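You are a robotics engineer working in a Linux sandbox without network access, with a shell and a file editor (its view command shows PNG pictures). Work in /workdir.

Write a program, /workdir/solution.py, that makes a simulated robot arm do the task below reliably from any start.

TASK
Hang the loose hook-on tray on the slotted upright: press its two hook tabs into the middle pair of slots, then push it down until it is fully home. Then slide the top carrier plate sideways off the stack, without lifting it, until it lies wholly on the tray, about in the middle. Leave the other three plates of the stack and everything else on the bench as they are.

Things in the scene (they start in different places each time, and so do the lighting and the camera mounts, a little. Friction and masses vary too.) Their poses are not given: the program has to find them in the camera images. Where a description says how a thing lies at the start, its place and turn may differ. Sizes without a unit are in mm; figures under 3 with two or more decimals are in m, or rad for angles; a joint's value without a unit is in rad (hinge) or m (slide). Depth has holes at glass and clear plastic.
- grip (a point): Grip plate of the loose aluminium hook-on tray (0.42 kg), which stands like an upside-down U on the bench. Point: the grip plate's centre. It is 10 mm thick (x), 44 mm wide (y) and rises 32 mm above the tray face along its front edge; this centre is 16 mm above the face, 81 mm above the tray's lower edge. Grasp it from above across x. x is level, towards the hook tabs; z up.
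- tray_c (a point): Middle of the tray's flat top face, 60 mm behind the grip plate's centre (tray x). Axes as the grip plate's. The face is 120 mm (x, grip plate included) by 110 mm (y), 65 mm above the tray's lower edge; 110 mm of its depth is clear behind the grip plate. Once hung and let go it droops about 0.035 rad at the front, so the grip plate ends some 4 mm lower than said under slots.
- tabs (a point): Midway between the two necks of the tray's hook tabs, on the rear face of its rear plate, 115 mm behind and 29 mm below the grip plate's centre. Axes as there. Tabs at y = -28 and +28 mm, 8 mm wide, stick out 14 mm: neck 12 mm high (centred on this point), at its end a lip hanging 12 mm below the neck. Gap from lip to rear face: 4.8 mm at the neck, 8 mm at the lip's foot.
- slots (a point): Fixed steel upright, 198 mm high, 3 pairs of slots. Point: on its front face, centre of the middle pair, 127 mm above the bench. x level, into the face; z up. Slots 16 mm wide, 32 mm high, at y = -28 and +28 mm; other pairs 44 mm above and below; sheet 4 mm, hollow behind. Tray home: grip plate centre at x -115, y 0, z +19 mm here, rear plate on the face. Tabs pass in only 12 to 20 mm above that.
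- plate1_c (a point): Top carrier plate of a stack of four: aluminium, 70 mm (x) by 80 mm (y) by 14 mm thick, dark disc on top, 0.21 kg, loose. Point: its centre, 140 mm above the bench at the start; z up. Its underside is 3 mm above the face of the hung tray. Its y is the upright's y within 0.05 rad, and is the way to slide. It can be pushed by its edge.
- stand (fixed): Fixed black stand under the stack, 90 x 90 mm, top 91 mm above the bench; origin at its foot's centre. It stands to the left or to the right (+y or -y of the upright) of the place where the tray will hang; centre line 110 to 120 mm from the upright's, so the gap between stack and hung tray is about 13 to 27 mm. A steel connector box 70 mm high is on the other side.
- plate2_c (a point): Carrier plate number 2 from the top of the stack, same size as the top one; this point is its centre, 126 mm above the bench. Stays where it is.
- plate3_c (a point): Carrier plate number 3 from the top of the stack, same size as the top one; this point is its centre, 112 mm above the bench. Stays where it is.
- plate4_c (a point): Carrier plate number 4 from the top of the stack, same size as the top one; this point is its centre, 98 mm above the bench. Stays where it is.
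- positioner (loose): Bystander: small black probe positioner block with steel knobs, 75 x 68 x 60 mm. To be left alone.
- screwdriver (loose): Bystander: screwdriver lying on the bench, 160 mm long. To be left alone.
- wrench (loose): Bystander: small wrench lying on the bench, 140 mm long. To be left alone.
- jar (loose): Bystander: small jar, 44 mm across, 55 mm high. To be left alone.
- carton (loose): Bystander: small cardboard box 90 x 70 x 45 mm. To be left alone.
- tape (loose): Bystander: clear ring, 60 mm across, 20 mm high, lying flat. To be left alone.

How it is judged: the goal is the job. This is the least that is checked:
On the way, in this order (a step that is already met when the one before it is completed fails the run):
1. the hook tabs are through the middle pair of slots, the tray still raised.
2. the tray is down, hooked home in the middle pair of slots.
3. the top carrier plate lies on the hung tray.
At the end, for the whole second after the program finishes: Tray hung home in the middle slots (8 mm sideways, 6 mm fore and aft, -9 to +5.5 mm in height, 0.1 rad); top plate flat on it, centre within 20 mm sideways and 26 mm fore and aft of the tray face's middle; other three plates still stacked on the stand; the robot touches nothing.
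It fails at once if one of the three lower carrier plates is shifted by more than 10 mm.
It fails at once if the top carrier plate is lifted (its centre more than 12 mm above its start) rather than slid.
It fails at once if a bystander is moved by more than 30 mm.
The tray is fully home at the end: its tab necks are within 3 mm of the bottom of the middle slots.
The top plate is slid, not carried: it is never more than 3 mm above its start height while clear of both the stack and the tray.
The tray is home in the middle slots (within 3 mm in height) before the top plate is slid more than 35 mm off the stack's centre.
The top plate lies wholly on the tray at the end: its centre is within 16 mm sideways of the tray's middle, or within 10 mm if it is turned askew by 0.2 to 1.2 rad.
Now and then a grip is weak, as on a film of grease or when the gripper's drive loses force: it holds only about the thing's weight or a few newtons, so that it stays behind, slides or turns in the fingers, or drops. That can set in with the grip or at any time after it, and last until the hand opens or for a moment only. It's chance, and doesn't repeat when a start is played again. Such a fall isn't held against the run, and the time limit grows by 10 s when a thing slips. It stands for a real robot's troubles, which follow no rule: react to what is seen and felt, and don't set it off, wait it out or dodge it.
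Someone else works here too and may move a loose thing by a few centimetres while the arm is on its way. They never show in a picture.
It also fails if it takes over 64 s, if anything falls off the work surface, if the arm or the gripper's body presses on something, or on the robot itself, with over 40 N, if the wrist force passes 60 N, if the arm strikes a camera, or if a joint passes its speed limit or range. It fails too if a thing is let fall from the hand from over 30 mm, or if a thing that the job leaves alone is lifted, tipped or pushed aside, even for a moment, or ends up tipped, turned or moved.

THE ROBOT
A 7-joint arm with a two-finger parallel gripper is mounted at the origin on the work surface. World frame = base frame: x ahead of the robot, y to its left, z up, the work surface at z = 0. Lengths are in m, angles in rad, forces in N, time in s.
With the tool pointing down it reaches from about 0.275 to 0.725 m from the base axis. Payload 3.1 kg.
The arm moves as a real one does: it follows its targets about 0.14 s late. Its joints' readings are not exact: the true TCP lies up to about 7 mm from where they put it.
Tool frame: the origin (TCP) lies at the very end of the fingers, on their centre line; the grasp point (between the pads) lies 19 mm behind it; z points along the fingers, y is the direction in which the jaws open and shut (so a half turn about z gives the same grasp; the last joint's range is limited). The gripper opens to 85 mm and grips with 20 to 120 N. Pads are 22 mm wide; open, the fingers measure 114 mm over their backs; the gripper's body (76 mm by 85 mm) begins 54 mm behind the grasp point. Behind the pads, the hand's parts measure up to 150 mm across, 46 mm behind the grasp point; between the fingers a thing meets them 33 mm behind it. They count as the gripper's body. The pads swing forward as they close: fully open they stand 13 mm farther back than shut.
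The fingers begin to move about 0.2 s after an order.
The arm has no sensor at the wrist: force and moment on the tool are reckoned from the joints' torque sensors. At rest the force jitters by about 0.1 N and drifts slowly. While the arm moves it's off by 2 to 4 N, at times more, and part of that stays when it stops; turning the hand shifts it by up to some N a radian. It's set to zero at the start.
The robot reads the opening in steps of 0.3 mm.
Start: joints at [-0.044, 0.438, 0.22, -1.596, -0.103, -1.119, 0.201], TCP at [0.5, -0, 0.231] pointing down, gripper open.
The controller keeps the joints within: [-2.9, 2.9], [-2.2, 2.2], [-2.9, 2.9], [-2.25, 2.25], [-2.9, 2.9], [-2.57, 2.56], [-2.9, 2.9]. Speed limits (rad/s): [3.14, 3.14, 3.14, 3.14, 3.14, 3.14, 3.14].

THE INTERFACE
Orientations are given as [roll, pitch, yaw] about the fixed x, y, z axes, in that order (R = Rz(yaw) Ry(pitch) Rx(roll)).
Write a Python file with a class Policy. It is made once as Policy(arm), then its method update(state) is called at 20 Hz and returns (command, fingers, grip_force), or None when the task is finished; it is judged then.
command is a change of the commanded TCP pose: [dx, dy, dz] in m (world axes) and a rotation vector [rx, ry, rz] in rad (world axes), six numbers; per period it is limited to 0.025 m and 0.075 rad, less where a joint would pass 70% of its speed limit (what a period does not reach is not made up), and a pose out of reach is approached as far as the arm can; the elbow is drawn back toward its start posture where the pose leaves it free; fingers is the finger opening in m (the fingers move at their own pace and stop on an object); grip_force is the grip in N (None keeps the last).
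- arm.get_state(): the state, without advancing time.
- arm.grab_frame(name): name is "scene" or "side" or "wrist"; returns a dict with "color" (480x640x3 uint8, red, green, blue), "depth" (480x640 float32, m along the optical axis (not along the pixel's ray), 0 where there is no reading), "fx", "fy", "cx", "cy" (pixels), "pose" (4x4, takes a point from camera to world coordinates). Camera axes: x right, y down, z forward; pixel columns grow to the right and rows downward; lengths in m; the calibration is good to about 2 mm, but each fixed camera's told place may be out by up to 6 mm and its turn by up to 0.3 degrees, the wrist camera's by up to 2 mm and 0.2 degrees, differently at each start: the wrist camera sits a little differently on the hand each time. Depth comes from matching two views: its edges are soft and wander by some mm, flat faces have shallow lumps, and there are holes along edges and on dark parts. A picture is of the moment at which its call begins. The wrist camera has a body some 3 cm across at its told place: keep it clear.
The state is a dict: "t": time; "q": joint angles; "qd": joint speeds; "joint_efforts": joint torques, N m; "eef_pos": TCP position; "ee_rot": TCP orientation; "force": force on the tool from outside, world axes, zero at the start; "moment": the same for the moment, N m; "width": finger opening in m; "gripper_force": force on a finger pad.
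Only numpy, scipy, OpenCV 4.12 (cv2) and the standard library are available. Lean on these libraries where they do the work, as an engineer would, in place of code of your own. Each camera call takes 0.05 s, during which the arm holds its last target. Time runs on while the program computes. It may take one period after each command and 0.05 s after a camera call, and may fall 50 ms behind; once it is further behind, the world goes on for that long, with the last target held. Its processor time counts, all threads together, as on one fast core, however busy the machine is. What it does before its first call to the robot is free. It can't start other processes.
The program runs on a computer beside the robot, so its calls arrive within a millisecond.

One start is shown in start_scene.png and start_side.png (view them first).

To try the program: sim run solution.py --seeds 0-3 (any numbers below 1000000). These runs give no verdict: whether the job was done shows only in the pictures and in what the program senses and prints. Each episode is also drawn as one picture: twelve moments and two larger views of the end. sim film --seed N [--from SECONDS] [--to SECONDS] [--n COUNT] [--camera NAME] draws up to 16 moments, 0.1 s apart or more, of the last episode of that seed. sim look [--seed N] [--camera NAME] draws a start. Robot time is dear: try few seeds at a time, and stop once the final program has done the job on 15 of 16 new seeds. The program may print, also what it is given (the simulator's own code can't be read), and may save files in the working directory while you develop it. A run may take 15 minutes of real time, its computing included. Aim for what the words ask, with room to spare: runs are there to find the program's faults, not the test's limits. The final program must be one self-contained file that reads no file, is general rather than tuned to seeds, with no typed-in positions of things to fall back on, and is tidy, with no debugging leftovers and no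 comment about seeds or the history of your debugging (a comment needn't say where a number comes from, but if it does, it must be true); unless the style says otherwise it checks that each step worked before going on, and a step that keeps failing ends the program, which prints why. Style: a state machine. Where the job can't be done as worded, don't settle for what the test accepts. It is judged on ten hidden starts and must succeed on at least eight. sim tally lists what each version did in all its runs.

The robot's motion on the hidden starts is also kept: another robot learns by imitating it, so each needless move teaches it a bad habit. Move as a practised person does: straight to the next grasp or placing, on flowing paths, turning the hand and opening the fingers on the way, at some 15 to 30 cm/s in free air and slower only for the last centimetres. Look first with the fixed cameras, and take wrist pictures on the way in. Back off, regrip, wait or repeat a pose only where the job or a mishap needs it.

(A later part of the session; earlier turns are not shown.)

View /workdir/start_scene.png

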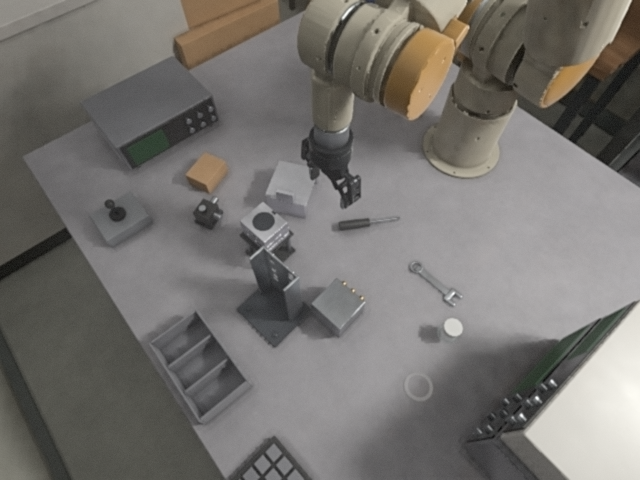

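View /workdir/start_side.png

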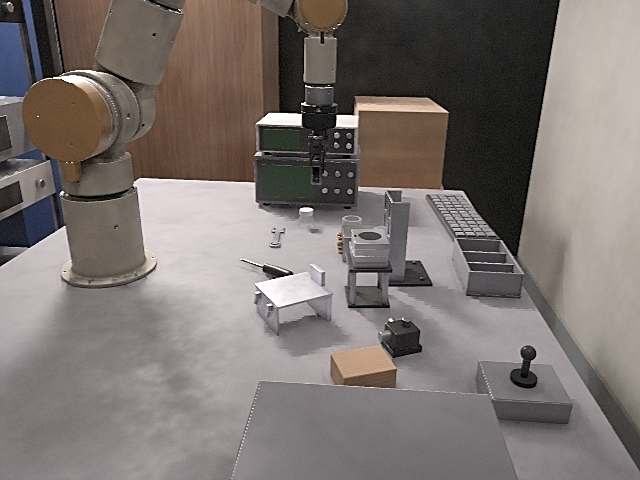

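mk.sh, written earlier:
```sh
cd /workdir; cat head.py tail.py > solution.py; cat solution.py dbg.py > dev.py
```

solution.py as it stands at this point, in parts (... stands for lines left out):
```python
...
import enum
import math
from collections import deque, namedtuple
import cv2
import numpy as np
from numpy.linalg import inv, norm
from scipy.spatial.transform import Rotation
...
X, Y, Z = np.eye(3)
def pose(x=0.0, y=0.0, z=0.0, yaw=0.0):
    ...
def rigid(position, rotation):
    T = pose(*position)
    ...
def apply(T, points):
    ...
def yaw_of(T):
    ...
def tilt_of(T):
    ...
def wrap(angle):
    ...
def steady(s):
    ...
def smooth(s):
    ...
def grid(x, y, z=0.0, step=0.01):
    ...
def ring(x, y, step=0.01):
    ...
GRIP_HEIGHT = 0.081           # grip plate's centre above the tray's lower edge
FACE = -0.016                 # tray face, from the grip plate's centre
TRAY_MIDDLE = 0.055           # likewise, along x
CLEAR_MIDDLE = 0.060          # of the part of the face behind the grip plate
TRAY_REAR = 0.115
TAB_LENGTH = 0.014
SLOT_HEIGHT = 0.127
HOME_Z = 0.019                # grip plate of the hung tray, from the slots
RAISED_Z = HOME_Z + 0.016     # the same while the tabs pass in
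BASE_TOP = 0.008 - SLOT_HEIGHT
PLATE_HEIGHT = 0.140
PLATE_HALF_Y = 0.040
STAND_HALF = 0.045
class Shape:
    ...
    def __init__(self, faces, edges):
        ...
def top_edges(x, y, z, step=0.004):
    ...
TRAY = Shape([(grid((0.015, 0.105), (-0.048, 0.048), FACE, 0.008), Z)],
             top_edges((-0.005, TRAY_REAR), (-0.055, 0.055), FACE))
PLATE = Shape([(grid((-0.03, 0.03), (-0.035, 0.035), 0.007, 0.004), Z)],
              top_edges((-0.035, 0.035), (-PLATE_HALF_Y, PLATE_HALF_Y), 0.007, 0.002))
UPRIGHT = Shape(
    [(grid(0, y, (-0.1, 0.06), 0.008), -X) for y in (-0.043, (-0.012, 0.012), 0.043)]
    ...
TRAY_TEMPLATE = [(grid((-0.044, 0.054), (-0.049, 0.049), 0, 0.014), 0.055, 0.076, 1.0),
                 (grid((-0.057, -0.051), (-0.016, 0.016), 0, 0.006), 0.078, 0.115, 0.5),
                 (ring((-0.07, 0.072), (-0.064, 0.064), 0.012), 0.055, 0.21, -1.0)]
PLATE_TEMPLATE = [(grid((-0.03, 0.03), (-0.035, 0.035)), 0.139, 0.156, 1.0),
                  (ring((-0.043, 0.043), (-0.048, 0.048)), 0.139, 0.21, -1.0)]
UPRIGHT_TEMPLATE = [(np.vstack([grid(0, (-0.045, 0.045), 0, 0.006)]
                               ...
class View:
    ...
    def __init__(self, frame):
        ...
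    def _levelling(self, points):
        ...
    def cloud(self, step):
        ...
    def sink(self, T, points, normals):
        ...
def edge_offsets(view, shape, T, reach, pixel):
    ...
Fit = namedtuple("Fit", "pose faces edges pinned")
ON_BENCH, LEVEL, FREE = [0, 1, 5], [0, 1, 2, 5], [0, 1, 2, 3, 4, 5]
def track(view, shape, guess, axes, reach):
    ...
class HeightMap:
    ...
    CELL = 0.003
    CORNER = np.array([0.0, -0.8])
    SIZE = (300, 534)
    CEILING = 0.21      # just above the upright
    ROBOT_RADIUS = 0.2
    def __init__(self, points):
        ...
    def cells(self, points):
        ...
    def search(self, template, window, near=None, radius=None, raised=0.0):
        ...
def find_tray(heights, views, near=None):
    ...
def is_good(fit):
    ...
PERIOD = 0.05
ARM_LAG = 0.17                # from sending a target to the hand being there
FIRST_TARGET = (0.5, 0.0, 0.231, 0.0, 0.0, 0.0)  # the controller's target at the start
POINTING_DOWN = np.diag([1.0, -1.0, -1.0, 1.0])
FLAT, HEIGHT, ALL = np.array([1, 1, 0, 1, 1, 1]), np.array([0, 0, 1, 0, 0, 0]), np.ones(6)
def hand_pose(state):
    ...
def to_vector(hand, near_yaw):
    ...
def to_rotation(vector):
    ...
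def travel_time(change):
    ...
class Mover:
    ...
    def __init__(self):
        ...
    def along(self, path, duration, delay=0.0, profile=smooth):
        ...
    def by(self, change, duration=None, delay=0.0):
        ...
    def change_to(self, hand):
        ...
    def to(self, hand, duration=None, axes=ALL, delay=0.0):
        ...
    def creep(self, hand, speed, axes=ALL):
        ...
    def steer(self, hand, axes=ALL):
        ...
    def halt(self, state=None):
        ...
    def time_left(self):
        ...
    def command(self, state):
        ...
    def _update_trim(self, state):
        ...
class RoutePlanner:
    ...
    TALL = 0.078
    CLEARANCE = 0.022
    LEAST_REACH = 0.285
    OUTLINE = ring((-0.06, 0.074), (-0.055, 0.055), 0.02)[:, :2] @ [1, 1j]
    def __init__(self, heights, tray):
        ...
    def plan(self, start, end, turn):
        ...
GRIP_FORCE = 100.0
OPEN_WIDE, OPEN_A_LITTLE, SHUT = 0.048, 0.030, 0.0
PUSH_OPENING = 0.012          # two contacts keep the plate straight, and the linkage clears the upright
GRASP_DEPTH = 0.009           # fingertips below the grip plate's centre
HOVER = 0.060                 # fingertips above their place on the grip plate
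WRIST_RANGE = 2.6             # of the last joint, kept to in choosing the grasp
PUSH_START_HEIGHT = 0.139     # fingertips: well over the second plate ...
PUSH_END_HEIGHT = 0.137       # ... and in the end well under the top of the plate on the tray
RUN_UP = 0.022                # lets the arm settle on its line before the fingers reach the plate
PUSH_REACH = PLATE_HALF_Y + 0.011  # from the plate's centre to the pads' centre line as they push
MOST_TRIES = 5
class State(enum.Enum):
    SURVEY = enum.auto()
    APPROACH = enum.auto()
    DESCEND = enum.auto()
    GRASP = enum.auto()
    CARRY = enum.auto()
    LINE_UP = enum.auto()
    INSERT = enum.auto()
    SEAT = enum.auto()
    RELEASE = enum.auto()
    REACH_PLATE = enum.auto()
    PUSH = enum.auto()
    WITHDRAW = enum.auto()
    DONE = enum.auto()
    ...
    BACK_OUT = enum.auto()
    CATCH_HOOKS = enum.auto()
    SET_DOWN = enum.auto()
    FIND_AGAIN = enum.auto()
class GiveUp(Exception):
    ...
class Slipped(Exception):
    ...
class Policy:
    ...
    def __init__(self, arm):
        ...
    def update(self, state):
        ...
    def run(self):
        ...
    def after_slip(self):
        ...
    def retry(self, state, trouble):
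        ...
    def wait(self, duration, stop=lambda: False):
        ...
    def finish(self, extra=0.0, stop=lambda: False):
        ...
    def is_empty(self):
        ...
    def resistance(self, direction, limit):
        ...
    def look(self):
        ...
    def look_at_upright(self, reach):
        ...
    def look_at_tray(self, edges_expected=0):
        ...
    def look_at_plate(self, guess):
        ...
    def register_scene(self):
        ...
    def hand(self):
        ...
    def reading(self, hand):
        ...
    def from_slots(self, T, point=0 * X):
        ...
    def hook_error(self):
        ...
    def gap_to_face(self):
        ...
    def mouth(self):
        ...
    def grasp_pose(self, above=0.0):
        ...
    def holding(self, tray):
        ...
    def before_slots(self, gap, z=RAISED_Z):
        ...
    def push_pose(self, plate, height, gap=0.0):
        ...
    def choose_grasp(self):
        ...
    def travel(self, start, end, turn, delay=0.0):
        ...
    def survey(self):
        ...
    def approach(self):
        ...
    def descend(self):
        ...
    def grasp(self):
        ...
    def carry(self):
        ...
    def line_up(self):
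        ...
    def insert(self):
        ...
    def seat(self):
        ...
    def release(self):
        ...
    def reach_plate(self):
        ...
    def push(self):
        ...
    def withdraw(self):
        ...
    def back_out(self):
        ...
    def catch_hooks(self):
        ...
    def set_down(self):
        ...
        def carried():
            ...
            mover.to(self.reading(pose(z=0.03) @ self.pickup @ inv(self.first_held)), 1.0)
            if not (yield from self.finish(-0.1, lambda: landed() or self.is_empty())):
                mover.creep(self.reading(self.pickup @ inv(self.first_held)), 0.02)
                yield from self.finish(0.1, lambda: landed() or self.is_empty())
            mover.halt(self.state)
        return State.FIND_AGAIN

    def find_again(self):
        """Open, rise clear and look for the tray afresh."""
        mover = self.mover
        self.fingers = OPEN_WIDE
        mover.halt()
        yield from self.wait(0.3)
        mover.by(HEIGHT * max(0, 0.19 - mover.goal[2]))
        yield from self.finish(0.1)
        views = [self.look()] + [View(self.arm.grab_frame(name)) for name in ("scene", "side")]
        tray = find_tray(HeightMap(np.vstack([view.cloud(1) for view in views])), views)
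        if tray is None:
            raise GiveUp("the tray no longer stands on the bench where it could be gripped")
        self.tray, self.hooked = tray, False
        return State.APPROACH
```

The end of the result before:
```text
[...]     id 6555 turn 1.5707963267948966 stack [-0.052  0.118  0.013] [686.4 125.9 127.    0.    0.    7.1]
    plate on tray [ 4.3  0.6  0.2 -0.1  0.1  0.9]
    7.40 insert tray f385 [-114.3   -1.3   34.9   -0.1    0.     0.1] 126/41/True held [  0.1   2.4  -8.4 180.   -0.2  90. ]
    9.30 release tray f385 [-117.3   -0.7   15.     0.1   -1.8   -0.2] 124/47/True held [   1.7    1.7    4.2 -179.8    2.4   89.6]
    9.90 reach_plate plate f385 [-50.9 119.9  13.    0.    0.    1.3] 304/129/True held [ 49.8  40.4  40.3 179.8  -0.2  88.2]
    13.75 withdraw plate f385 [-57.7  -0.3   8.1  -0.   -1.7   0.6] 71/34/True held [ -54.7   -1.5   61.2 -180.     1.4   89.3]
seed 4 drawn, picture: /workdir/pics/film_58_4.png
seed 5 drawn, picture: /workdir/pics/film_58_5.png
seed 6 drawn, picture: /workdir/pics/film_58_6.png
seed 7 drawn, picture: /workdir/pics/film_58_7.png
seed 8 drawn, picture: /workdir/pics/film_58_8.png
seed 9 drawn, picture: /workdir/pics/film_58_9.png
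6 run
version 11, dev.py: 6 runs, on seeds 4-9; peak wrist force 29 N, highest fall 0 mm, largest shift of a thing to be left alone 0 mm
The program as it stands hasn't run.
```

```bash
cd /workdir; export OPENBLAS_NUM_THREADS=1; python3 - <<'E'
s=open('tail.py').read()
i=s.index("    def find_again")
s=s[:i]+'''    def find_again(self):
        """Open and look for the tray under the hand; failing that, rise and use every camera."""
        mover = self.mover
        self.fingers, self.hooked = OPEN_WIDE, False
        mover.halt()
        yield from self.wait(0.6, lambda: self.state["width"] > 0.014)
        mover.by(max(0, GRIP_HEIGHT - GRASP_DEPTH + HOVER - mover.goal[2]) * HEIGHT)
        yield from self.finish(0.1)
        self.tray = pose(*mover.goal[:2], GRIP_HEIGHT, mover.goal[3] - self.quarter_turn)
        if self.look_at_tray(60):
            return State.APPROACH
        mover.by(max(0, HeightMap.CEILING - mover.goal[2]) * HEIGHT)
        yield from self.finish(0.1)
        views = [self.look()] + [View(self.arm.grab_frame(name)) for name in ("scene", "side")]
        self.tray = find_tray(HeightMap(np.vstack([view.cloud(1) for view in views])), views)
        if self.tray is None:
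            raise GiveUp("the tray no longer stands on the bench where it could be gripped")
        return State.APPROACH
'''
open('tail.py','w').write(s)
E
sh mk.sh; sed -n '/^def find_tray/,$p' solution.py; awk 'length>120' solution.py
```

```text
def find_tray(heights, views, near=None):
    """Search for the tray standing on the bench, or with a leg on something low; None if not seen."""
    for raised, axes in ((0.0, ON_BENCH), (0.01, FREE)):
        score, x, y, yaw = heights.search(TRAY_TEMPLATE, 21, near, 0.07, raised)
        if score > 0.85:
            guess = pose(x, y, GRIP_HEIGHT + raised, yaw) @ pose(-TRAY_MIDDLE)
            fits = [track(view, TRAY, guess, axes, 0.018) for view in views]
            return max(fits, key=lambda fit: fit.edges).pose
    return None


def is_good(fit):
    return fit.faces >= 50 and fit.edges >= 22 and fit.pinned


# ---------------------------------------------------------------------------- moving

PERIOD = 0.05
ARM_LAG = 0.17                # from sending a target to the hand being there
FIRST_TARGET = (0.5, 0.0, 0.231, 0.0, 0.0, 0.0)  # the controller's target at the start
POINTING_DOWN = np.diag([1.0, -1.0, -1.0, 1.0])
FLAT, HEIGHT, ALL = np.array([1, 1, 0, 1, 1, 1]), np.array([0, 0, 1, 0, 0, 0]), np.ones(6)


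def hand_pose(state):
    return rigid(state["eef_pos"], Rotation.from_euler("xyz", state["ee_rot"]))


def to_vector(hand, near_yaw):
    """A hand pose as (x, y, z, yaw, tilt about x, tilt about y), with the yaw nearest to near_yaw."""
    upright = hand @ POINTING_DOWN
    yaw = near_yaw + wrap(yaw_of(upright) - near_yaw)
    tilt = Rotation.from_matrix((upright @ pose(yaw=-yaw))[:3, :3]).as_rotvec()
    return np.r_[hand[:3, 3], yaw, tilt[:2]]


def to_rotation(vector):
    return Rotation.from_rotvec([*vector[4:], 0]) * Rotation.from_euler("xz", [math.pi, vector[3]])


def travel_time(change):
    """Time for a stroke that peaks at about 0.3 m/s and 1.3 rad/s."""
    return max(norm(change[:3]) / 0.2, abs(change[3]) / 0.87, 0.3)


class Mover:
    """Moves the hand by a sum of smooth strokes, so that strokes which overlap flow together."""

    def __init__(self):
        self.clock = 0.0
        self.strokes = []
        self.goal = np.array(FIRST_TARGET)
        self.sent = self.goal.copy()
        self.history = deque([(0.0, self.sent)], 8)
        self.trim = np.zeros(6)
        self.trimming = False

    def along(self, path, duration, delay=0.0, profile=smooth):
        """Add a stroke through evenly spaced offsets from the present goal."""
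        self.strokes.append((self.clock + delay, duration, path, profile))
        self.goal = self.goal + path[-1]

    def by(self, change, duration=None, delay=0.0):
        self.along(np.array([0 * change, change]), duration or travel_time(change), delay)

    def change_to(self, hand):
        return to_vector(hand, self.goal[3]) - self.goal

    def to(self, hand, duration=None, axes=ALL, delay=0.0):
        self.by(self.change_to(hand) * axes, duration, delay)

    def creep(self, hand, speed, axes=ALL):
        """Move at a steady low speed, which bounds the force if something is met."""
        change = self.change_to(hand) * axes
        self.along(np.array([0 * change, change]), max(norm(change[:3]) / speed, PERIOD), profile=steady)

    def steer(self, hand, axes=ALL):
        """Shift the end of the motion under way to a better known place."""
        change = self.change_to(hand) * axes
        self.by(change, max(travel_time(change), 0.6 * self.time_left()))
        return norm(change[:3])

    def halt(self, state=None):
        """Drop all strokes; with a state, also give up the lead that the target has over the hand."""
        self.strokes = []
        self.goal = to_vector(hand_pose(state), self.sent[3]) if state else self.sent.copy()

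    def time_left(self):
        return max([start + duration - self.clock for start, duration, _, _ in self.strokes], default=0.0)

    def command(self, state):
        self.clock += PERIOD
        self.strokes = [s for s in self.strokes if s[0] + s[1] > self.clock]
        target = self.goal.copy()
        for start, duration, path, profile in self.strokes:
            at = profile((self.clock - start) / duration) * (len(path) - 1)
            target += [np.interp(at, range(len(path)), axis) for axis in path.T] - path[-1]
        step = target - self.sent
        step /= max(1, norm(step[:3]) / 0.022, norm(step[3:]) / 0.07)
        before, self.sent = self.sent + self.trim, self.sent + step
        self._update_trim(state)
        after = self.sent + self.trim
        return np.r_[(after - before)[:3], (to_rotation(after) * to_rotation(before).inv()).as_rotvec()]

    def _update_trim(self, state):
        """Commands are relative, so when asked to and moving slowly, take out any offset from what was sent."""
        times, targets = map(np.array, zip(*self.history))
        expected = np.array([np.interp(state["t"] - ARM_LAG, times, axis) for axis in targets.T])
        moved = abs(self.sent - targets[0])
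        if self.trimming:
            error = expected - to_vector(hand_pose(state), expected[3])
            calm = math.exp(-(norm(moved[:3]) / 0.02) ** 2 - (moved[3] / 0.1) ** 2)
            self.trim = self.trim + (0.1 * calm * error).clip(-0.002, 0.002)
        self.history.append((state["t"], self.sent))


class RoutePlanner:
    """Finds a curve on which the carried tray passes round everything too tall to pass over."""

    TALL = 0.078
    CLEARANCE = 0.022
    LEAST_REACH = 0.285
    OUTLINE = ring((-0.06, 0.074), (-0.055, 0.055), 0.02)[:, :2] @ [1, 1j]

    def __init__(self, heights, tray):
        tall = heights.heights > self.TALL
        tall[heights.cells(apply(tray, grid((-0.025, 0.13), (-0.07, 0.07), 0, 0.002)))] = False
        self.cells = heights.cells
        self.room = cv2.distanceTransform((~tall).astype(np.uint8), cv2.DIST_L2, 5) * heights.CELL

    def plan(self, start, end, turn):
        """Evenly spaced (x, y, yaw) offsets of the grip plate between two poses of the tray."""
        a, b = (complex(*apply(T, TRAY_MIDDLE * X)[:2]) for T in (start, end))
        s = np.linspace(0, 1, 40)
        routes = []
        for share in (0.1, 0.3, 0.5, 0.7):
            for bulge in np.linspace(-0.5, 0.5, 15):
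                middle = (1 - s) ** 2 * a + 2 * s * (1 - s) * (a + (b - a) * complex(share, bulge)) + s ** 2 * b
                for first, last in ((0, 0.95), (0, 0.7), (0.25, 0.95)):
                    yaw = turn * np.interp(s, [first, last], [0, 1])
                    heading = np.exp(1j * (yaw_of(start) + yaw))
                    grip = middle - TRAY_MIDDLE * heading
                    outline = middle[:, None] + heading[:, None] * self.OUTLINE
                    room = self.room[self.cells(np.stack([outline.real, outline.imag], -1))].min(1)
                    lack = (self.CLEARANCE - room).clip(0) + (self.LEAST_REACH - abs(grip)).clip(0)
                    steps = np.hypot(abs(np.diff(grip)), 0.2 * np.diff(yaw))
                    routes.append((steps.sum() + 3 * lack.sum(), grip - grip[0], yaw, steps))
        _, grip, yaw, steps = min(routes, key=lambda route: route[0])
        length = np.r_[0, steps.cumsum()]
        even = np.linspace(0, length[-1], len(s))
        return np.column_stack([np.interp(even, length, v) for v in (grip.real, grip.imag, yaw)]), length[-1]


# ---------------------------------------------------------------------------- the job

GRIP_FORCE = 100.0
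OPEN_WIDE, OPEN_A_LITTLE, SHUT = 0.048, 0.030, 0.0
PUSH_OPENING = 0.012          # two contacts keep the plate straight, and the linkage clears the upright
GRASP_DEPTH = 0.009           # fingertips below the grip plate's centre
HOVER = 0.060                 # fingertips above their place on the grip plate
WRIST_RANGE = 2.6             # of the last joint, kept to in choosing the grasp
PUSH_START_HEIGHT = 0.139     # fingertips: well over the second plate ...
PUSH_END_HEIGHT = 0.137       # ... and in the end well under the top of the plate on the tray
RUN_UP = 0.022                # lets the arm settle on its line before the fingers reach the plate
PUSH_REACH = PLATE_HALF_Y + 0.011  # from the plate's centre to the pads' centre line as they push
MOST_TRIES = 5


class State(enum.Enum):
    SURVEY = enum.auto()
    APPROACH = enum.auto()
    DESCEND = enum.auto()
    GRASP = enum.auto()
    CARRY = enum.auto()
    LINE_UP = enum.auto()
    INSERT = enum.auto()
    SEAT = enum.auto()
    RELEASE = enum.auto()
    REACH_PLATE = enum.auto()
    PUSH = enum.auto()
    WITHDRAW = enum.auto()
    DONE = enum.auto()
    # only after a mishap
    BACK_OUT = enum.auto()
    CATCH_HOOKS = enum.auto()
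    SET_DOWN = enum.auto()
    FIND_AGAIN = enum.auto()


class GiveUp(Exception):
    """The job cannot go on; the message says why."""


class Slipped(Exception):
    """The tray is no longer held as it was gripped."""


class Policy:
    """Each state is the method of the same name: it yields once a period and returns the next state."""

    def __init__(self, arm):
        self.arm = arm
        self.state = None
        self.mover = Mover()
        self.planner = None
        self.fingers = OPEN_WIDE
        self.level = pose()       # from a pose as the joints read it to the levelled frame
        self.tray = self.plate = self.upright = None
        self.scene_upright = None  # the upright as the scene camera places it
        self.stack = None         # the top plate's start, in the upright's frame
        self.outward = 0.0        # sign of the stack's y in that frame
        self.pickup = None        # where the tray was last lifted from
        self.quarter_turn = 0.0   # of the hand from the tray's x, either way
        self.held = None          # the tray in the hand's frame while it is gripped
        self.first_held = None    # the same just after gripping
        self.grip_width = 0.0
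        self.hooked = False       # the tabs are through the slots
        self.side_step = 0.0
        self.tries = dict.fromkeys(State, 0)
        self.trouble = ""
        self.machine = self.run()

    def update(self, state):
        self.state = state
        try:
            next(self.machine)
        except StopIteration:
            return None
        return self.mover.command(self.state), self.fingers, GRIP_FORCE

    def run(self):
        current = State.SURVEY
        try:
            while current is not State.DONE:
                self.tries[current] += 1
                if self.tries[current] > MOST_TRIES:
                    raise GiveUp(f"{current.name} keeps failing ({self.trouble})")
                try:
                    current = yield from getattr(self, current.name.lower())()
                except Slipped as slip:
                    self.held = None
                    current = self.retry(self.after_slip(), str(slip))
            print("Done: the tray is home and the top plate lies on it.")
        except GiveUp as reason:
            print(f"Stopped: {reason}.")

    def after_slip(self):
        if self.hooked:
            return State.RELEASE
        return State.CATCH_HOOKS if self.gap_to_face() < TAB_LENGTH - 0.002 else State.SET_DOWN

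    def retry(self, state, trouble):
        print(f"{self.state['t']:.1f} s: {trouble}")
        self.trouble = trouble
        return state

    # ------------------------------------------------------------------ waiting and feeling

    def wait(self, duration, stop=lambda: False):
        """Let the motion run, feeling the grip meanwhile; returns True as soon as `stop` does."""
        end = self.mover.clock + duration
        while self.mover.clock < end - 1e-6:
            yield
            if self.held is not None:
                if self.is_empty():
                    raise Slipped("the tray left the fingers")
                if abs(self.state["width"] - self.grip_width) > 0.0007:
                    self.grip_width = self.state["width"]
                    self.look()
            if stop():
                return True
        return False

    def finish(self, extra=0.0, stop=lambda: False):
        """Wait until `extra` seconds after (or, if negative, before) the strokes end."""
        return (yield from self.wait(self.mover.time_left() + extra, stop))

    def is_empty(self):
        return self.state["width"] < 0.004

    def resistance(self, direction, limit):
        """A test for the force against `direction` having grown by `limit` from now."""
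        rest = self.state["force"].copy()
        return lambda: (rest - self.state["force"]) @ direction > limit

    # ------------------------------------------------------------------ looking

    def look(self):
        """Take a wrist picture; if the tray is gripped, measure how it sits in the hand."""
        self.state = self.arm.get_state()
        view = View(self.arm.grab_frame("wrist"))
        self.level = view.level
        if self.held is not None:
            fit = track(view, TRAY, self.hand() @ self.held, FREE, 0.012)
            if not is_good(fit):
                raise Slipped("the tray is not where the hand took it")
            self.tray, self.held = fit.pose, inv(self.hand()) @ fit.pose
            slip = inv(self.first_held) @ self.held
            if norm(slip[:3, 3]) > 0.005 or tilt_of(slip) > 0.08:
                raise Slipped("the tray has shifted in the fingers")
        return view

    def look_at_upright(self, reach):
        """Refine the upright's pose. Gripped the other way round, only a strip of its base shows."""
        axes = ON_BENCH if self.quarter_turn > 0 else [0, 1]
        fit = track(self.look(), UPRIGHT, self.upright, axes, reach)
        if fit.edges >= 8:
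            self.upright = fit.pose

    def look_at_tray(self, edges_expected=0):
        """Update the free tray's pose from the wrist, searching round it if it has been moved."""
        view = self.look()
        fit = track(view, TRAY, self.tray, FREE, 0.015)
        if not self.hooked and not (is_good(fit) and fit.edges >= edges_expected):
            found = find_tray(HeightMap(view.cloud(2)), [view], apply(self.tray, TRAY_MIDDLE * X)[:2])
            if found is not None:
                fit = track(view, TRAY, found, FREE, 0.008)
        if is_good(fit):
            self.tray = fit.pose
        return is_good(fit)

    def look_at_plate(self, guess):
        """Update the top plate's pose from the wrist; it may be short of the guess or beyond it."""
        view = self.look()
        for y in (0, 0.02, -0.02, 0.04, -0.04):
            fit = track(view, PLATE, guess @ pose(0, y), FREE, 0.014)
            if is_good(fit):
                self.plate = fit.pose
                return
        raise GiveUp("the top plate is not where it should be")

    def register_scene(self):
        """Place the upright as the arm reads places, by finding the carried tray in the scene picture."""
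        self.state = self.arm.get_state()
        tray = self.hand() @ self.held
        fit = track(View(self.arm.grab_frame("scene")), TRAY, tray, LEVEL, 0.02)
        if is_good(fit):
            shift = apply(tray, TRAY_MIDDLE * X) - apply(fit.pose, TRAY_MIDDLE * X)
            self.upright = pose(*shift[:2]) @ self.scene_upright
< truncated lines 340-370 >
...hand pose that holds the gripped tray at that pose."""
        return self.reading(tray @ inv(self.held))

    def before_slots(self, gap, z=RAISED_Z):
        """The hand pose that holds the tray square to the face, `gap` before it."""
        return self.holding(self.upright @ pose(-TRAY_REAR - gap, self.side_step, z))

    def push_pose(self, plate, height, gap=0.0):
        """The hand pose that has the pads' flat sides at the far edge of a plate, or `gap` from it.

        The fingers' backs have a rib, under which the plate's edge could wedge.
        """
        x, y, _ = self.from_slots(plate)
        y += self.outward * (PUSH_REACH + gap)
        return self.reading(self.upright @ pose(x, y, height - SLOT_HEIGHT, self.quarter_turn) @ POINTING_DOWN)

    def choose_grasp(self):
        """Pick which way round to grip; returns the hand's turn from the tray, and its yaw.

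        With a positive quarter turn the wrist camera sees the slots, which is worth some turning.
        """
        now = self.mover.goal
        swing = math.atan2(self.tray[1, 3], self.tray[0, 3]) - math.atan2(now[1], now[0])
        options = []
        for quarter_turn in (math.pi / 2, -math.pi / 2):
            for laps in (-1, 0, 1):
                yaw = yaw_of(self.tray) + quarter_turn + 2 * math.pi * laps
                last_joint = self.state["q"][6] + swing - (yaw - now[3])
                cost = (abs(yaw - now[3]) + abs(yaw_of(self.upright) + quarter_turn - yaw)
                        + 1.0 * (quarter_turn < 0) + 100 * max(0, abs(last_joint) - WRIST_RANGE))
                options.append((cost, quarter_turn, yaw))
        return min(options)[1:]

    def travel(self, start, end, turn, delay=0.0):
        """Start the gripped tray on a level route between two poses; returns how long it takes."""
        route, length = self.planner.plan(start, end, turn)
        path = np.zeros((len(route), 6))
        path[:, [0, 1, 3]] = route
        duration = max(length / 0.21, 0.5)
        self.mover.along(path, duration, delay)
        return duration

    # ------------------------------------------------------------------ states of the job

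    def survey(self):
        """Find the tray, the stack and the upright with the fixed cameras."""
        scene, side = (View(self.arm.grab_frame(name)) for name in ("scene", "side"))
        heights = HeightMap(np.vstack([scene.cloud(1), side.cloud(1)]))
        self.tray = find_tray(heights, [scene, side])
        plate_score, *stack, _ = heights.search(PLATE_TEMPLATE, 15)
        upright_score, x, y, yaw = heights.search(UPRIGHT_TEMPLATE, 1, stack, 0.18)
        if self.tray is None or plate_score < 0.5 or upright_score < 1.0:
            yield
            return self.retry(State.SURVEY, "the tray, the stack or the upright is not to be seen")
        self.upright = self.scene_upright = track(scene, UPRIGHT, pose(x, y, SLOT_HEIGHT, yaw), ON_BENCH, 0.02).pose
        plate = track(scene, PLATE, pose(*stack, PLATE_HEIGHT, yaw_of(self.upright)), ON_BENCH, 0.012).pose
        self.stack = self.from_slots(plate)
        self.outward = math.copysign(1, self.stack[1])
        self.planner = RoutePlanner(heights, self.tray)
        return State.APPROACH

    def approach(self):
        """Go over the grip plate, following the tray with the wrist camera."""
        mover = self.mover
        self.fingers = OPEN_WIDE
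        self.quarter_turn, yaw = self.choose_grasp()
        change = to_vector(self.grasp_pose(HOVER), yaw) - mover.goal
        duration = travel_time(change)
        mover.by(change * FLAT, duration)
        mover.by(change * HEIGHT, max(0.65 * duration, travel_time(change * HEIGHT)), delay=0.45 * duration)
        yield from self.wait(0.75 * duration)
        mover.trimming = True
        if self.look_at_tray(60):
            mover.steer(self.grasp_pose(HOVER))
        for _ in range(MOST_TRIES):
            yield from self.finish(-0.15)
            if not self.look_at_tray(60):
                break
            if mover.steer(self.grasp_pose(HOVER)) < 0.008:
                return State.DESCEND
            yield from self.wait(0.15)
        return self.retry(State.FIND_AGAIN, "the tray is not under the hand")

    def descend(self):
        """Lower the fingers astride the grip plate, with a last look while there is room to stop."""
        mover = self.mover
        mover.to(self.grasp_pose(), 0.7)
        yield from self.wait(0.2)
        if not self.look_at_tray(45) or norm(mover.change_to(self.grasp_pose())[:3]) > 0.006:
            mover.halt()
            return self.retry(State.APPROACH, "the tray has moved")
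        if (yield from self.finish(-0.05, self.resistance(-Z, 10.0))):
            mover.halt(self.state)
            return self.retry(State.FIND_AGAIN, "the fingers met something on the way down")
        return State.GRASP

    def grasp(self):
        """Close on the grip plate and measure how the tray sits in the hand."""
        self.fingers = SHUT
        self.mover.trimming = False
        yield from self.wait(1.0, lambda: self.state["gripper_force"] > 0.7 * GRIP_FORCE)
        self.grip_width = self.state["width"]
        seen = self.look_at_tray()
        fingertips = apply(inv(self.tray), self.hand()[:3, 3])
        if not (seen and 0.005 < self.grip_width < 0.013 and abs(fingertips[1]) < 0.012):
            return self.retry(State.FIND_AGAIN, "the fingers did not close well on the grip plate")
        if self.state["gripper_force"] < 0.5 * GRIP_FORCE:
            self.fingers = OPEN_A_LITTLE
            yield from self.wait(0.6, lambda: self.state["width"] > 0.014)
            return self.retry(State.GRASP, "the grip is weak")
        self.held = self.first_held = inv(self.hand()) @ self.tray
        return State.SEAT if self.hooked else State.CARRY

    def carry(self):
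        """Lift the tray and bring it round the stack, in line with the slots."""
        mover = self.mover
        self.pickup = self.tray
        self.tries[State.LINE_UP] = self.tries[State.INSERT] = 0
        mover.to(self.holding(self.mouth()), 0.7, HEIGHT)
        yield from self.wait(0.3)
        turn = yaw_of(self.upright) + self.quarter_turn - mover.goal[3]
        duration = self.travel(self.tray, self.mouth(), turn, delay=0.1)
        for share in (0.18, 0.29):
            yield from self.wait(share * duration)
            self.look()
        mover.steer(self.holding(self.mouth()))
        yield from self.wait(0.27 * duration)
        self.register_scene()
        mover.steer(self.holding(self.mouth()))
        yield from self.finish(-0.25)
        self.look()
        return State.LINE_UP

    def line_up(self):
        """Bring the tabs to a centimetre before the slots, correcting by wrist pictures."""
        mover = self.mover
        gap = TAB_LENGTH + 0.010
        change = mover.change_to(self.before_slots(gap))
        mover.by(change, 1.6 * travel_time(change))
        mover.trimming = True
        yield from self.finish(-0.25)
        self.look_at_upright(0.009)
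        mover.steer(self.before_slots(gap))
        for _ in range(MOST_TRIES):
            yield from self.finish(-0.05)
            self.look_at_upright(0.006)
            if mover.steer(self.before_slots(gap)) < 0.003:
                break
        return State.INSERT

    def insert(self):
        """Press the tabs through the slots until the rear plate meets the face."""
        mover = self.mover
        mover.creep(self.before_slots(-0.0015), 0.02)
        yield from self.wait(0.35)
        mover.trimming = False
        if (yield from self.finish(0.05, self.resistance(self.upright[:3, 0], 7.0))):
            mover.halt(self.state)
        self.look_at_upright(0.005)
        if self.hook_error()[0] < -0.005:
            return self.retry(State.BACK_OUT, "the tabs did not go into the slots")
        self.hooked = True
        return State.SEAT

    def seat(self):
        """Push the tray down until the necks bear on the bottom of the slots."""
        mover = self.mover
        tries = self.tries[State.SEAT]
        speed, force = (0.016, 11.0) if tries == 1 else (0.006, 15.0)
        mover.creep(self.before_slots(0, HOME_Z - 0.002 * tries), speed, HEIGHT)
        if (yield from self.finish(0.15, self.resistance(-Z, force))):
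            mover.halt(self.state)
        self.look()
        if self.hook_error()[2] > 0.002:
            return self.retry(State.SEAT, "the tray is not fully down")
        return State.RELEASE

    def release(self):
        """Let go, rise off the grip plate and see that the tray hangs home."""
        mover = self.mover
        self.held = None
        self.fingers = OPEN_A_LITTLE
        mover.halt(self.state)
        yield from self.wait(0.6, lambda: self.state["width"] > 0.014)
        mover.by((SLOT_HEIGHT + HOME_Z + 0.032 - self.hand()[2, 3]) * HEIGHT, 0.45)
        yield from self.wait(0.3)
        self.tray = self.upright @ pose(-TRAY_REAR, 0, HOME_Z)
        if not self.look_at_tray() or norm(self.hook_error()) > 0.016 or tilt_of(self.tray) > 0.1:
            self.hooked = False
            return self.retry(State.FIND_AGAIN, "the tray does not hang in the middle slots")
        if self.hook_error()[2] > 0.0025:
            return self.retry(State.APPROACH, "the tray hangs, but not fully down")
        self.plate = self.upright @ pose(*self.stack)
        return State.REACH_PLATE

    def reach_plate(self):
        """Bring the fingers over the stack and down beside the top plate's far edge."""
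        mover = self.mover
        mover.to(self.push_pose(self.plate, PUSH_START_HEIGHT + 0.035, RUN_UP))
        self.fingers = PUSH_OPENING
        yield from self.finish(-0.2, lambda: 0.01 < (inv(self.hand()) @ self.plate)[0, 3] < 0.06)
        self.look_at_plate(self.plate)
        start = self.push_pose(self.plate, PUSH_START_HEIGHT, RUN_UP)
        mover.steer(start, FLAT)
        yield from self.finish(-0.15)
        mover.to(start, 0.55, HEIGHT)
        if (yield from self.finish(-0.05, self.resistance(-Z, 8.0))):
            mover.halt(self.state)
            return self.retry(State.WITHDRAW, "the fingers met something beside the plate")
        return State.PUSH

    def push(self):
        """Slide the plate to the tray's middle."""
        mover = self.mover
        change = mover.change_to(self.push_pose(self.tray @ pose(CLEAR_MIDDLE), PUSH_END_HEIGHT))
        mover.by(change, 3 * travel_time(change))
        jammed, pressing = self.resistance(-self.outward * self.upright[:3, 1], 12.0), self.resistance(-Z, 10.0)
        if (yield from self.finish(0.05, lambda: jammed() or pressing())):
            mover.halt(self.state)
            return self.retry(State.WITHDRAW, "the plate jams")
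        return State.WITHDRAW

    def withdraw(self):
        """Take the fingers off the plate and see that it lies flat in the middle of the tray."""
        mover = self.mover
        x, y, _ = self.from_slots(self.hand())
        guess = self.upright @ pose(x, y - self.outward * PUSH_REACH, PLATE_HEIGHT - SLOT_HEIGHT - 0.003)
        mover.by(np.r_[0.004 * self.outward * self.upright[:3, 1], 0, 0, 0], 0.3)
        mover.by(0.06 * HEIGHT, 0.55, delay=0.1)
        yield from self.finish(0.1)
        self.look_at_plate(guess)
        on_tray = inv(self.tray) @ self.plate
        x, y, z = on_tray[:3, 3] - [TRAY_MIDDLE, 0, FACE + 0.007]
        if self.outward * y > 0.008:
            return self.retry(State.REACH_PLATE, "the plate is short of the tray's middle")
        if abs(y) > 0.01 or abs(x) > 0.022 or abs(z) > 0.003 or tilt_of(on_tray) > 0.05:
            raise GiveUp("the plate does not lie flat in the middle of the tray")
        return State.DONE

    # ------------------------------------------------------------------ states after a mishap

    def back_out(self):
        """Draw the tabs back, and aim a little to one side for the next try."""
        self.side_step = (0.0, 0.004, -0.004)[(self.tries[State.BACK_OUT] - 1) % 3]
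        self.mover.by(np.r_[-0.01 * self.upright[:3, 0], 0, 0, 0], 0.4)
        yield from self.finish(-0.1)
        return State.LINE_UP

    def catch_hooks(self):
        """The tray slips with its tabs partly in: press on, so that it can only sink onto its hooks."""
        mover = self.mover
        mover.trimming = False
        if (yield from self.finish(0.1, self.resistance(self.upright[:3, 0], 7.0))):
            mover.halt(self.state)
        self.hooked = self.is_empty() or self.gap_to_face() < 0.005
        return State.RELEASE if self.hooked else State.SET_DOWN

    def set_down(self):
        """Put a slipping tray back on the free place it came from, so as to grip it afresh."""
        mover = self.mover
        mover.halt()
        mover.trimming = False

        def carried():
            return self.level @ rigid(mover.goal[:3], to_rotation(mover.goal)) @ self.first_held

        x, y, _ = apply(inv(self.mouth()) @ carried(), 0 * X)
        if not self.is_empty() and x > 0 and abs(y) < 0.02:
            mover.by(np.r_[-x * self.upright[:3, 0], 0, 0, 0])
            yield from self.finish(-0.1, self.is_empty)
        if not self.is_empty() and norm((carried() - self.pickup)[:2, 3]) > 0.015:
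            mover.by((self.mouth()[2, 3] + 0.015 - carried()[2, 3]) * HEIGHT)
            self.travel(carried(), self.pickup, wrap(yaw_of(self.pickup) - yaw_of(carried())))
            yield from self.finish(-0.1, self.is_empty)
        if not self.is_empty():
            landed = self.resistance(-Z, 7.0)
            mover.to(self.reading(pose(z=0.03) @ self.pickup @ inv(self.first_held)), 1.0)
            if not (yield from self.finish(-0.1, lambda: landed() or self.is_empty())):
                mover.creep(self.reading(self.pickup @ inv(self.first_held)), 0.02)
                yield from self.finish(0.1, lambda: landed() or self.is_empty())
            mover.halt(self.state)
        return State.FIND_AGAIN

    def find_again(self):
        """Open and look for the tray under the hand; failing that, rise and use every camera."""
        mover = self.mover
        self.fingers, self.hooked = OPEN_WIDE, False
        mover.halt()
        yield from self.wait(0.6, lambda: self.state["width"] > 0.014)
        mover.by(max(0, GRIP_HEIGHT - GRASP_DEPTH + HOVER - mover.goal[2]) * HEIGHT)
        yield from self.finish(0.1)
        self.tray = pose(*mover.goal[:2], GRIP_HEIGHT, mover.goal[3] - self.quarter_turn)
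        if self.look_at_tray(60):
            return State.APPROACH
        mover.by(max(0, HeightMap.CEILING - mover.goal[2]) * HEIGHT)
        yield from self.finish(0.1)
        views = [self.look()] + [View(self.arm.grab_frame(name)) for name in ("scene", "side")]
        self.tray = find_tray(HeightMap(np.vstack([view.cloud(1) for view in views])), views)
        if self.tray is None:
            raise GiveUp("the tray no longer stands on the bench where it could be gripped")
        return State.APPROACH
```

```bash
cd /workdir; export OPENBLAS_NUM_THREADS=1; python3 - <<'E'
s=open('tail.py').read()
s=s.replace("""    upright = hand @ POINTING_DOWN
    yaw = near_yaw + wrap(yaw_of(upright) - near_yaw)
    tilt = Rotation.from_matrix((upright @""","""    z_up = hand @ POINTING_DOWN
    yaw = near_yaw + wrap(yaw_of(z_up) - near_yaw)
    tilt = Rotation.from_matrix((z_up @""")
s=s.replace("""        if self.look_at_tray(60):
            return State.APPROACH""","""        if self.look_at_tray(edges_expected=math.inf):
            return State.APPROACH""")
s=s.replace("look_at_tray(60)","look_at_tray(edges_expected=60)").replace("look_at_tray(45)","look_at_tray(edges_expected=45)")
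s=s.replace("searching round it if it has been moved.","searching round it if the fit is poorer than expected.")
s=s.replace("self.state = None\n","self.state = None         # the robot's latest readings\n")
open('tail.py','w').write(s)
E
sh mk.sh; awk 'length>120' solution.py; cat > inj.py <<'E'

_F={'6555':('carry',0.0,'drop'),'2167':('line_up',0.6,'drop')}
_S={}
def inject(s,st,r):
    k=str(int(abs(s.pics[0][3]['pose'][0,3])*1e6)%10000); when,dt,kind=_F[k]
    if s.cur==when: _S.setdefault('t',st['t'])
    if 't' in _S and 0<=st['t']-_S['t']-dt<.4: return r[0],.014,r[2]
    return r
E
cat dev.py inj.py > devi.py; sim run devi.py --seeds 9-10 | grep -v f385
```

```text
seed 9: ran (18.45 s)
  peaks (forces smoothed over 0.04 s; joint_speed as a share of its limit): {'wrist_N': 20.53, 'joint_speed': 0.38}; upsets: ['bracket was moved 22 mm at 1.2 s']
  printed:
    3.5 s: the tray is not where the hand took it
    Done: the tray is home and the top plate lies on it.
    id 6555 turn 1.5707963267948966 stack [-0.052  0.118  0.013] [686.5 125.7 127.    0.    0.    7.1]
    plate on tray [ 3.7  0.2  0.1  0.1  0.1 -0.4]
seed 10: ran (19.11 s, 0.11 s of it while the program computed)
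  peaks (forces smoothed over 0.04 s; joint_speed as a share of its limit): {'wrist_N': 20.79, 'joint_speed': 0.57}
  printed:
    5.6 s: the tray is not where the hand took it
    Done: the tray is home and the top plate lies on it.
    id 2167 turn 1.5707963267948966 stack [-0.055 -0.109  0.013] [669.1  57.4 127.    0.    0.   -8.4]
    plate on tray [ 4.6 -1.2  0.1  0.  -0.2  0.3]
seed 9 drawn, picture: /workdir/pics/film_60_9.png
seed 10 drawn, picture: /workdir/pics/film_60_10.png
2 run
```

```bash
cd /workdir; sim run solution.py --seeds 100-107; sim tally | tail -2
```

```text
seed 100: ran (15.7 s, 0.05 s of it while the program computed)
  peaks (forces smoothed over 0.04 s; joint_speed as a share of its limit): {'wrist_N': 21.51, 'joint_speed': 0.25}
  printed:
    Done: the tray is home and the top plate lies on it.
seed 101: ran (16.05 s)
  peaks (forces smoothed over 0.04 s; joint_speed as a share of its limit): {'wrist_N': 20.57, 'joint_speed': 0.43}
  printed:
    Done: the tray is home and the top plate lies on it.
seed 102: ran (16.53 s, 0.08 s of it while the program computed)
  peaks (forces smoothed over 0.04 s; joint_speed as a share of its limit): {'wrist_N': 21.46, 'joint_speed': 0.5}; upsets: ['bracket was moved 26 mm at 1.5 s']
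  printed:
    Done: the tray is home and the top plate lies on it.
seed 103: ran (15.92 s, 0.07 s of it while the program computed)
  peaks (forces smoothed over 0.04 s; joint_speed as a share of its limit): {'wrist_N': 18.72, 'joint_speed': 0.37}; upsets: ['bracket was moved 18 mm at 0.9 s']
  printed:
    Done: the tray is home and the top plate lies on it.
seed 104: ran (15.3 s, 0.05 s of it while the program computed)
  peaks (forces smoothed over 0.04 s; joint_speed as a share of its limit): {'wrist_N': 23.73, 'joint_speed': 0.4}
  printed:
    Done: the tray is home and the top plate lies on it.
seed 105: ran (16.47 s, 0.07 s of it while the program computed)
  peaks (forces smoothed over 0.04 s; joint_speed as a share of its limit): {'wrist_N': 26.17, 'joint_speed': 0.48}; upsets: ['bracket was moved 29 mm at 1.7 s']
  printed:
    Done: the tray is home and the top plate lies on it.
seed 106: ran (16.71 s, 0.16 s of it while the program computed)
  peaks (forces smoothed over 0.04 s; joint_speed as a share of its limit): {'wrist_N': 10.88, 'joint_speed': 0.5}
  printed:
    Done: the tray is home and the top plate lies on it.
seed 107: ran (16.52 s, 0.07 s of it while the program computed)
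  peaks (forces smoothed over 0.04 s; joint_speed as a share of its limit): {'wrist_N': 23.96, 'joint_speed': 0.36}
  printed:
    Done: the tray is home and the top plate lies on it.
seed 100 drawn, picture: /workdir/pics/film_68_100.png
seed 101 drawn, picture: /workdir/pics/film_68_101.png
seed 102 drawn, picture: /workdir/pics/film_68_102.png
seed 103 drawn, picture: /workdir/pics/film_68_103.png
seed 104 drawn, picture: /workdir/pics/film_68_104.png
seed 105 drawn, picture: /workdir/pics/film_68_105.png
seed 106 drawn, picture: /workdir/pics/film_68_106.png
seed 107 drawn, picture: /workdir/pics/film_68_107.png
8 run
version 12, devi.py: 2 runs, on seeds 9-10; peak wrist force 21 N, highest fall 59 mm, largest shift of a thing to be left alone 0 mm
version 13, solution.py as it stands: 8 runs, on seeds 100-107; peak wrist force 26 N, highest fall 0 mm, largest shift of a thing to be left alone 0 mm
```

```bash
cd /workdir; sim run solution.py --seeds 108-115 | grep -v drawn; sim tally | tail -1; python3 - <<'E'
import cv2,glob,numpy as np
ims=[]
for s in range(100,116):
    im=cv2.imread(glob.glob(f'pics/film_*_{s}.png')[0]); a=cv2.resize(im[675:,:600],(300,225)); b=cv2.resize(im[780:990,800:1010],(200,225))
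    c=np.hstack([a,b]); cv2.putText(c,str(s),(250,20),0,.6,(0,255,255),2); ims.append(c)
cv2.imwrite('pics/ends.png',np.vstack([np.hstack(ims[i:i+4]) for i in range(0,16,4)]))
E
```

View /workdir/pics/ends.png

```text
seed 108: ran (15.59 s, 0.14 s of it while the program computed)
  peaks (forces smoothed over 0.04 s; joint_speed as a share of its limit): {'wrist_N': 26.91, 'joint_speed': 0.35}; upsets: ['bracket was moved 27 mm at 1.2 s']
  printed:
    Done: the tray is home and the top plate lies on it.
seed 109: ran (17.64 s, 0.14 s of it while the program computed)
  peaks (forces smoothed over 0.04 s; joint_speed as a share of its limit): {'wrist_N': 18.49, 'joint_speed': 0.4}
  printed:
    Done: the tray is home and the top plate lies on it.
seed 110: ran (15.15 s, 0.05 s of it while the program computed)
  peaks (forces smoothed over 0.04 s; joint_speed as a share of its limit): {'wrist_N': 23.66, 'joint_speed': 0.33}
  printed:
    Done: the tray is home and the top plate lies on it.
seed 111: ran (15.31 s, 0.11 s of it while the program computed)
  peaks (forces smoothed over 0.04 s; joint_speed as a share of its limit): {'wrist_N': 21.39, 'joint_speed': 0.48}
  printed:
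    Done: the tray is home and the top plate lies on it.
seed 112: ran (16.29 s, 0.09 s of it while the program computed)
  peaks (forces smoothed over 0.04 s; joint_speed as a share of its limit): {'wrist_N': 22.43, 'joint_speed': 0.63}
  printed:
    Done: the tray is home and the top plate lies on it.
seed 113: ran (14.65 s)
  peaks (forces smoothed over 0.04 s; joint_speed as a share of its limit): {'wrist_N': 23.21, 'joint_speed': 0.57}
  printed:
    Done: the tray is home and the top plate lies on it.
seed 114: ran (16.97 s, 0.12 s of it while the program computed)
  peaks (forces smoothed over 0.04 s; joint_speed as a share of its limit): {'wrist_N': 23.19, 'joint_speed': 0.42}
  printed:
    Done: the tray is home and the top plate lies on it.
seed 115: ran (15.94 s, 0.14 s of it while the program computed)
  peaks (forces smoothed over 0.04 s; joint_speed as a share of its limit): {'wrist_N': 18.38, 'joint_speed': 0.37}
  printed:
    Done: the tray is home and the top plate lies on it.
8 run
version 13, solution.py as it stands: 16 runs, on seeds 100-115; peak wrist force 27 N, highest fall 0 mm, largest shift of a thing to be left alone 0 mm
```

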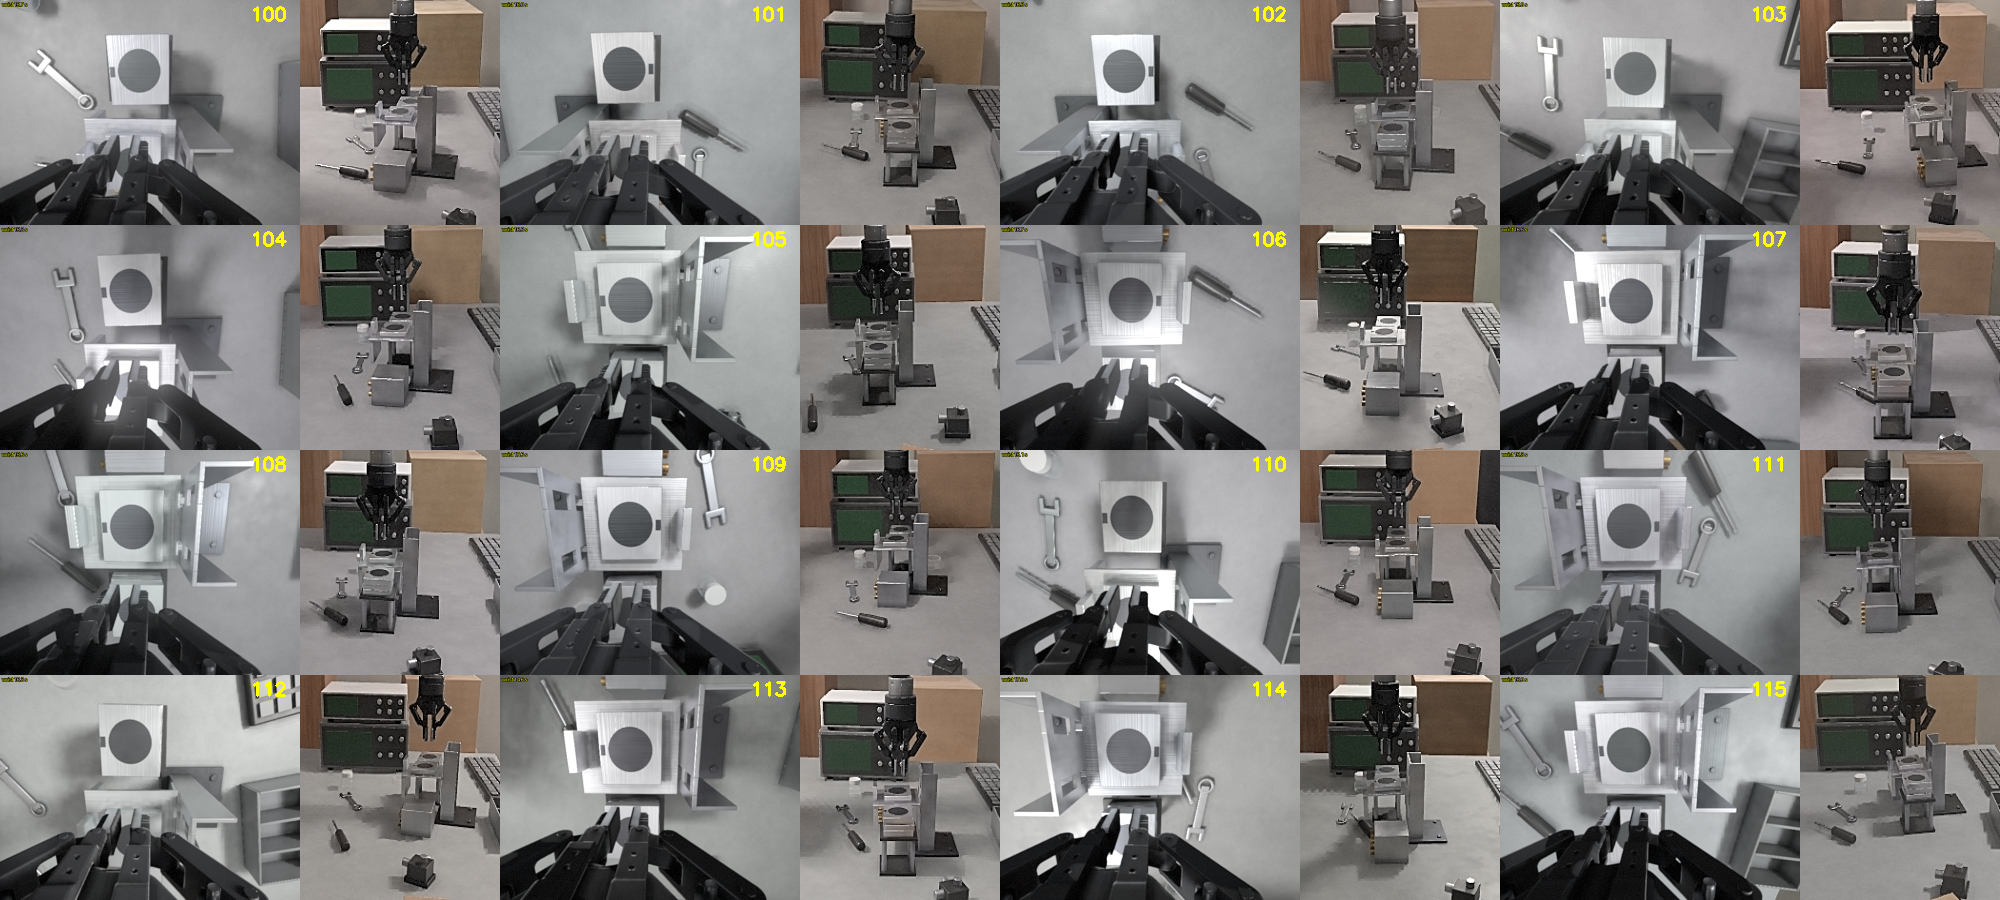

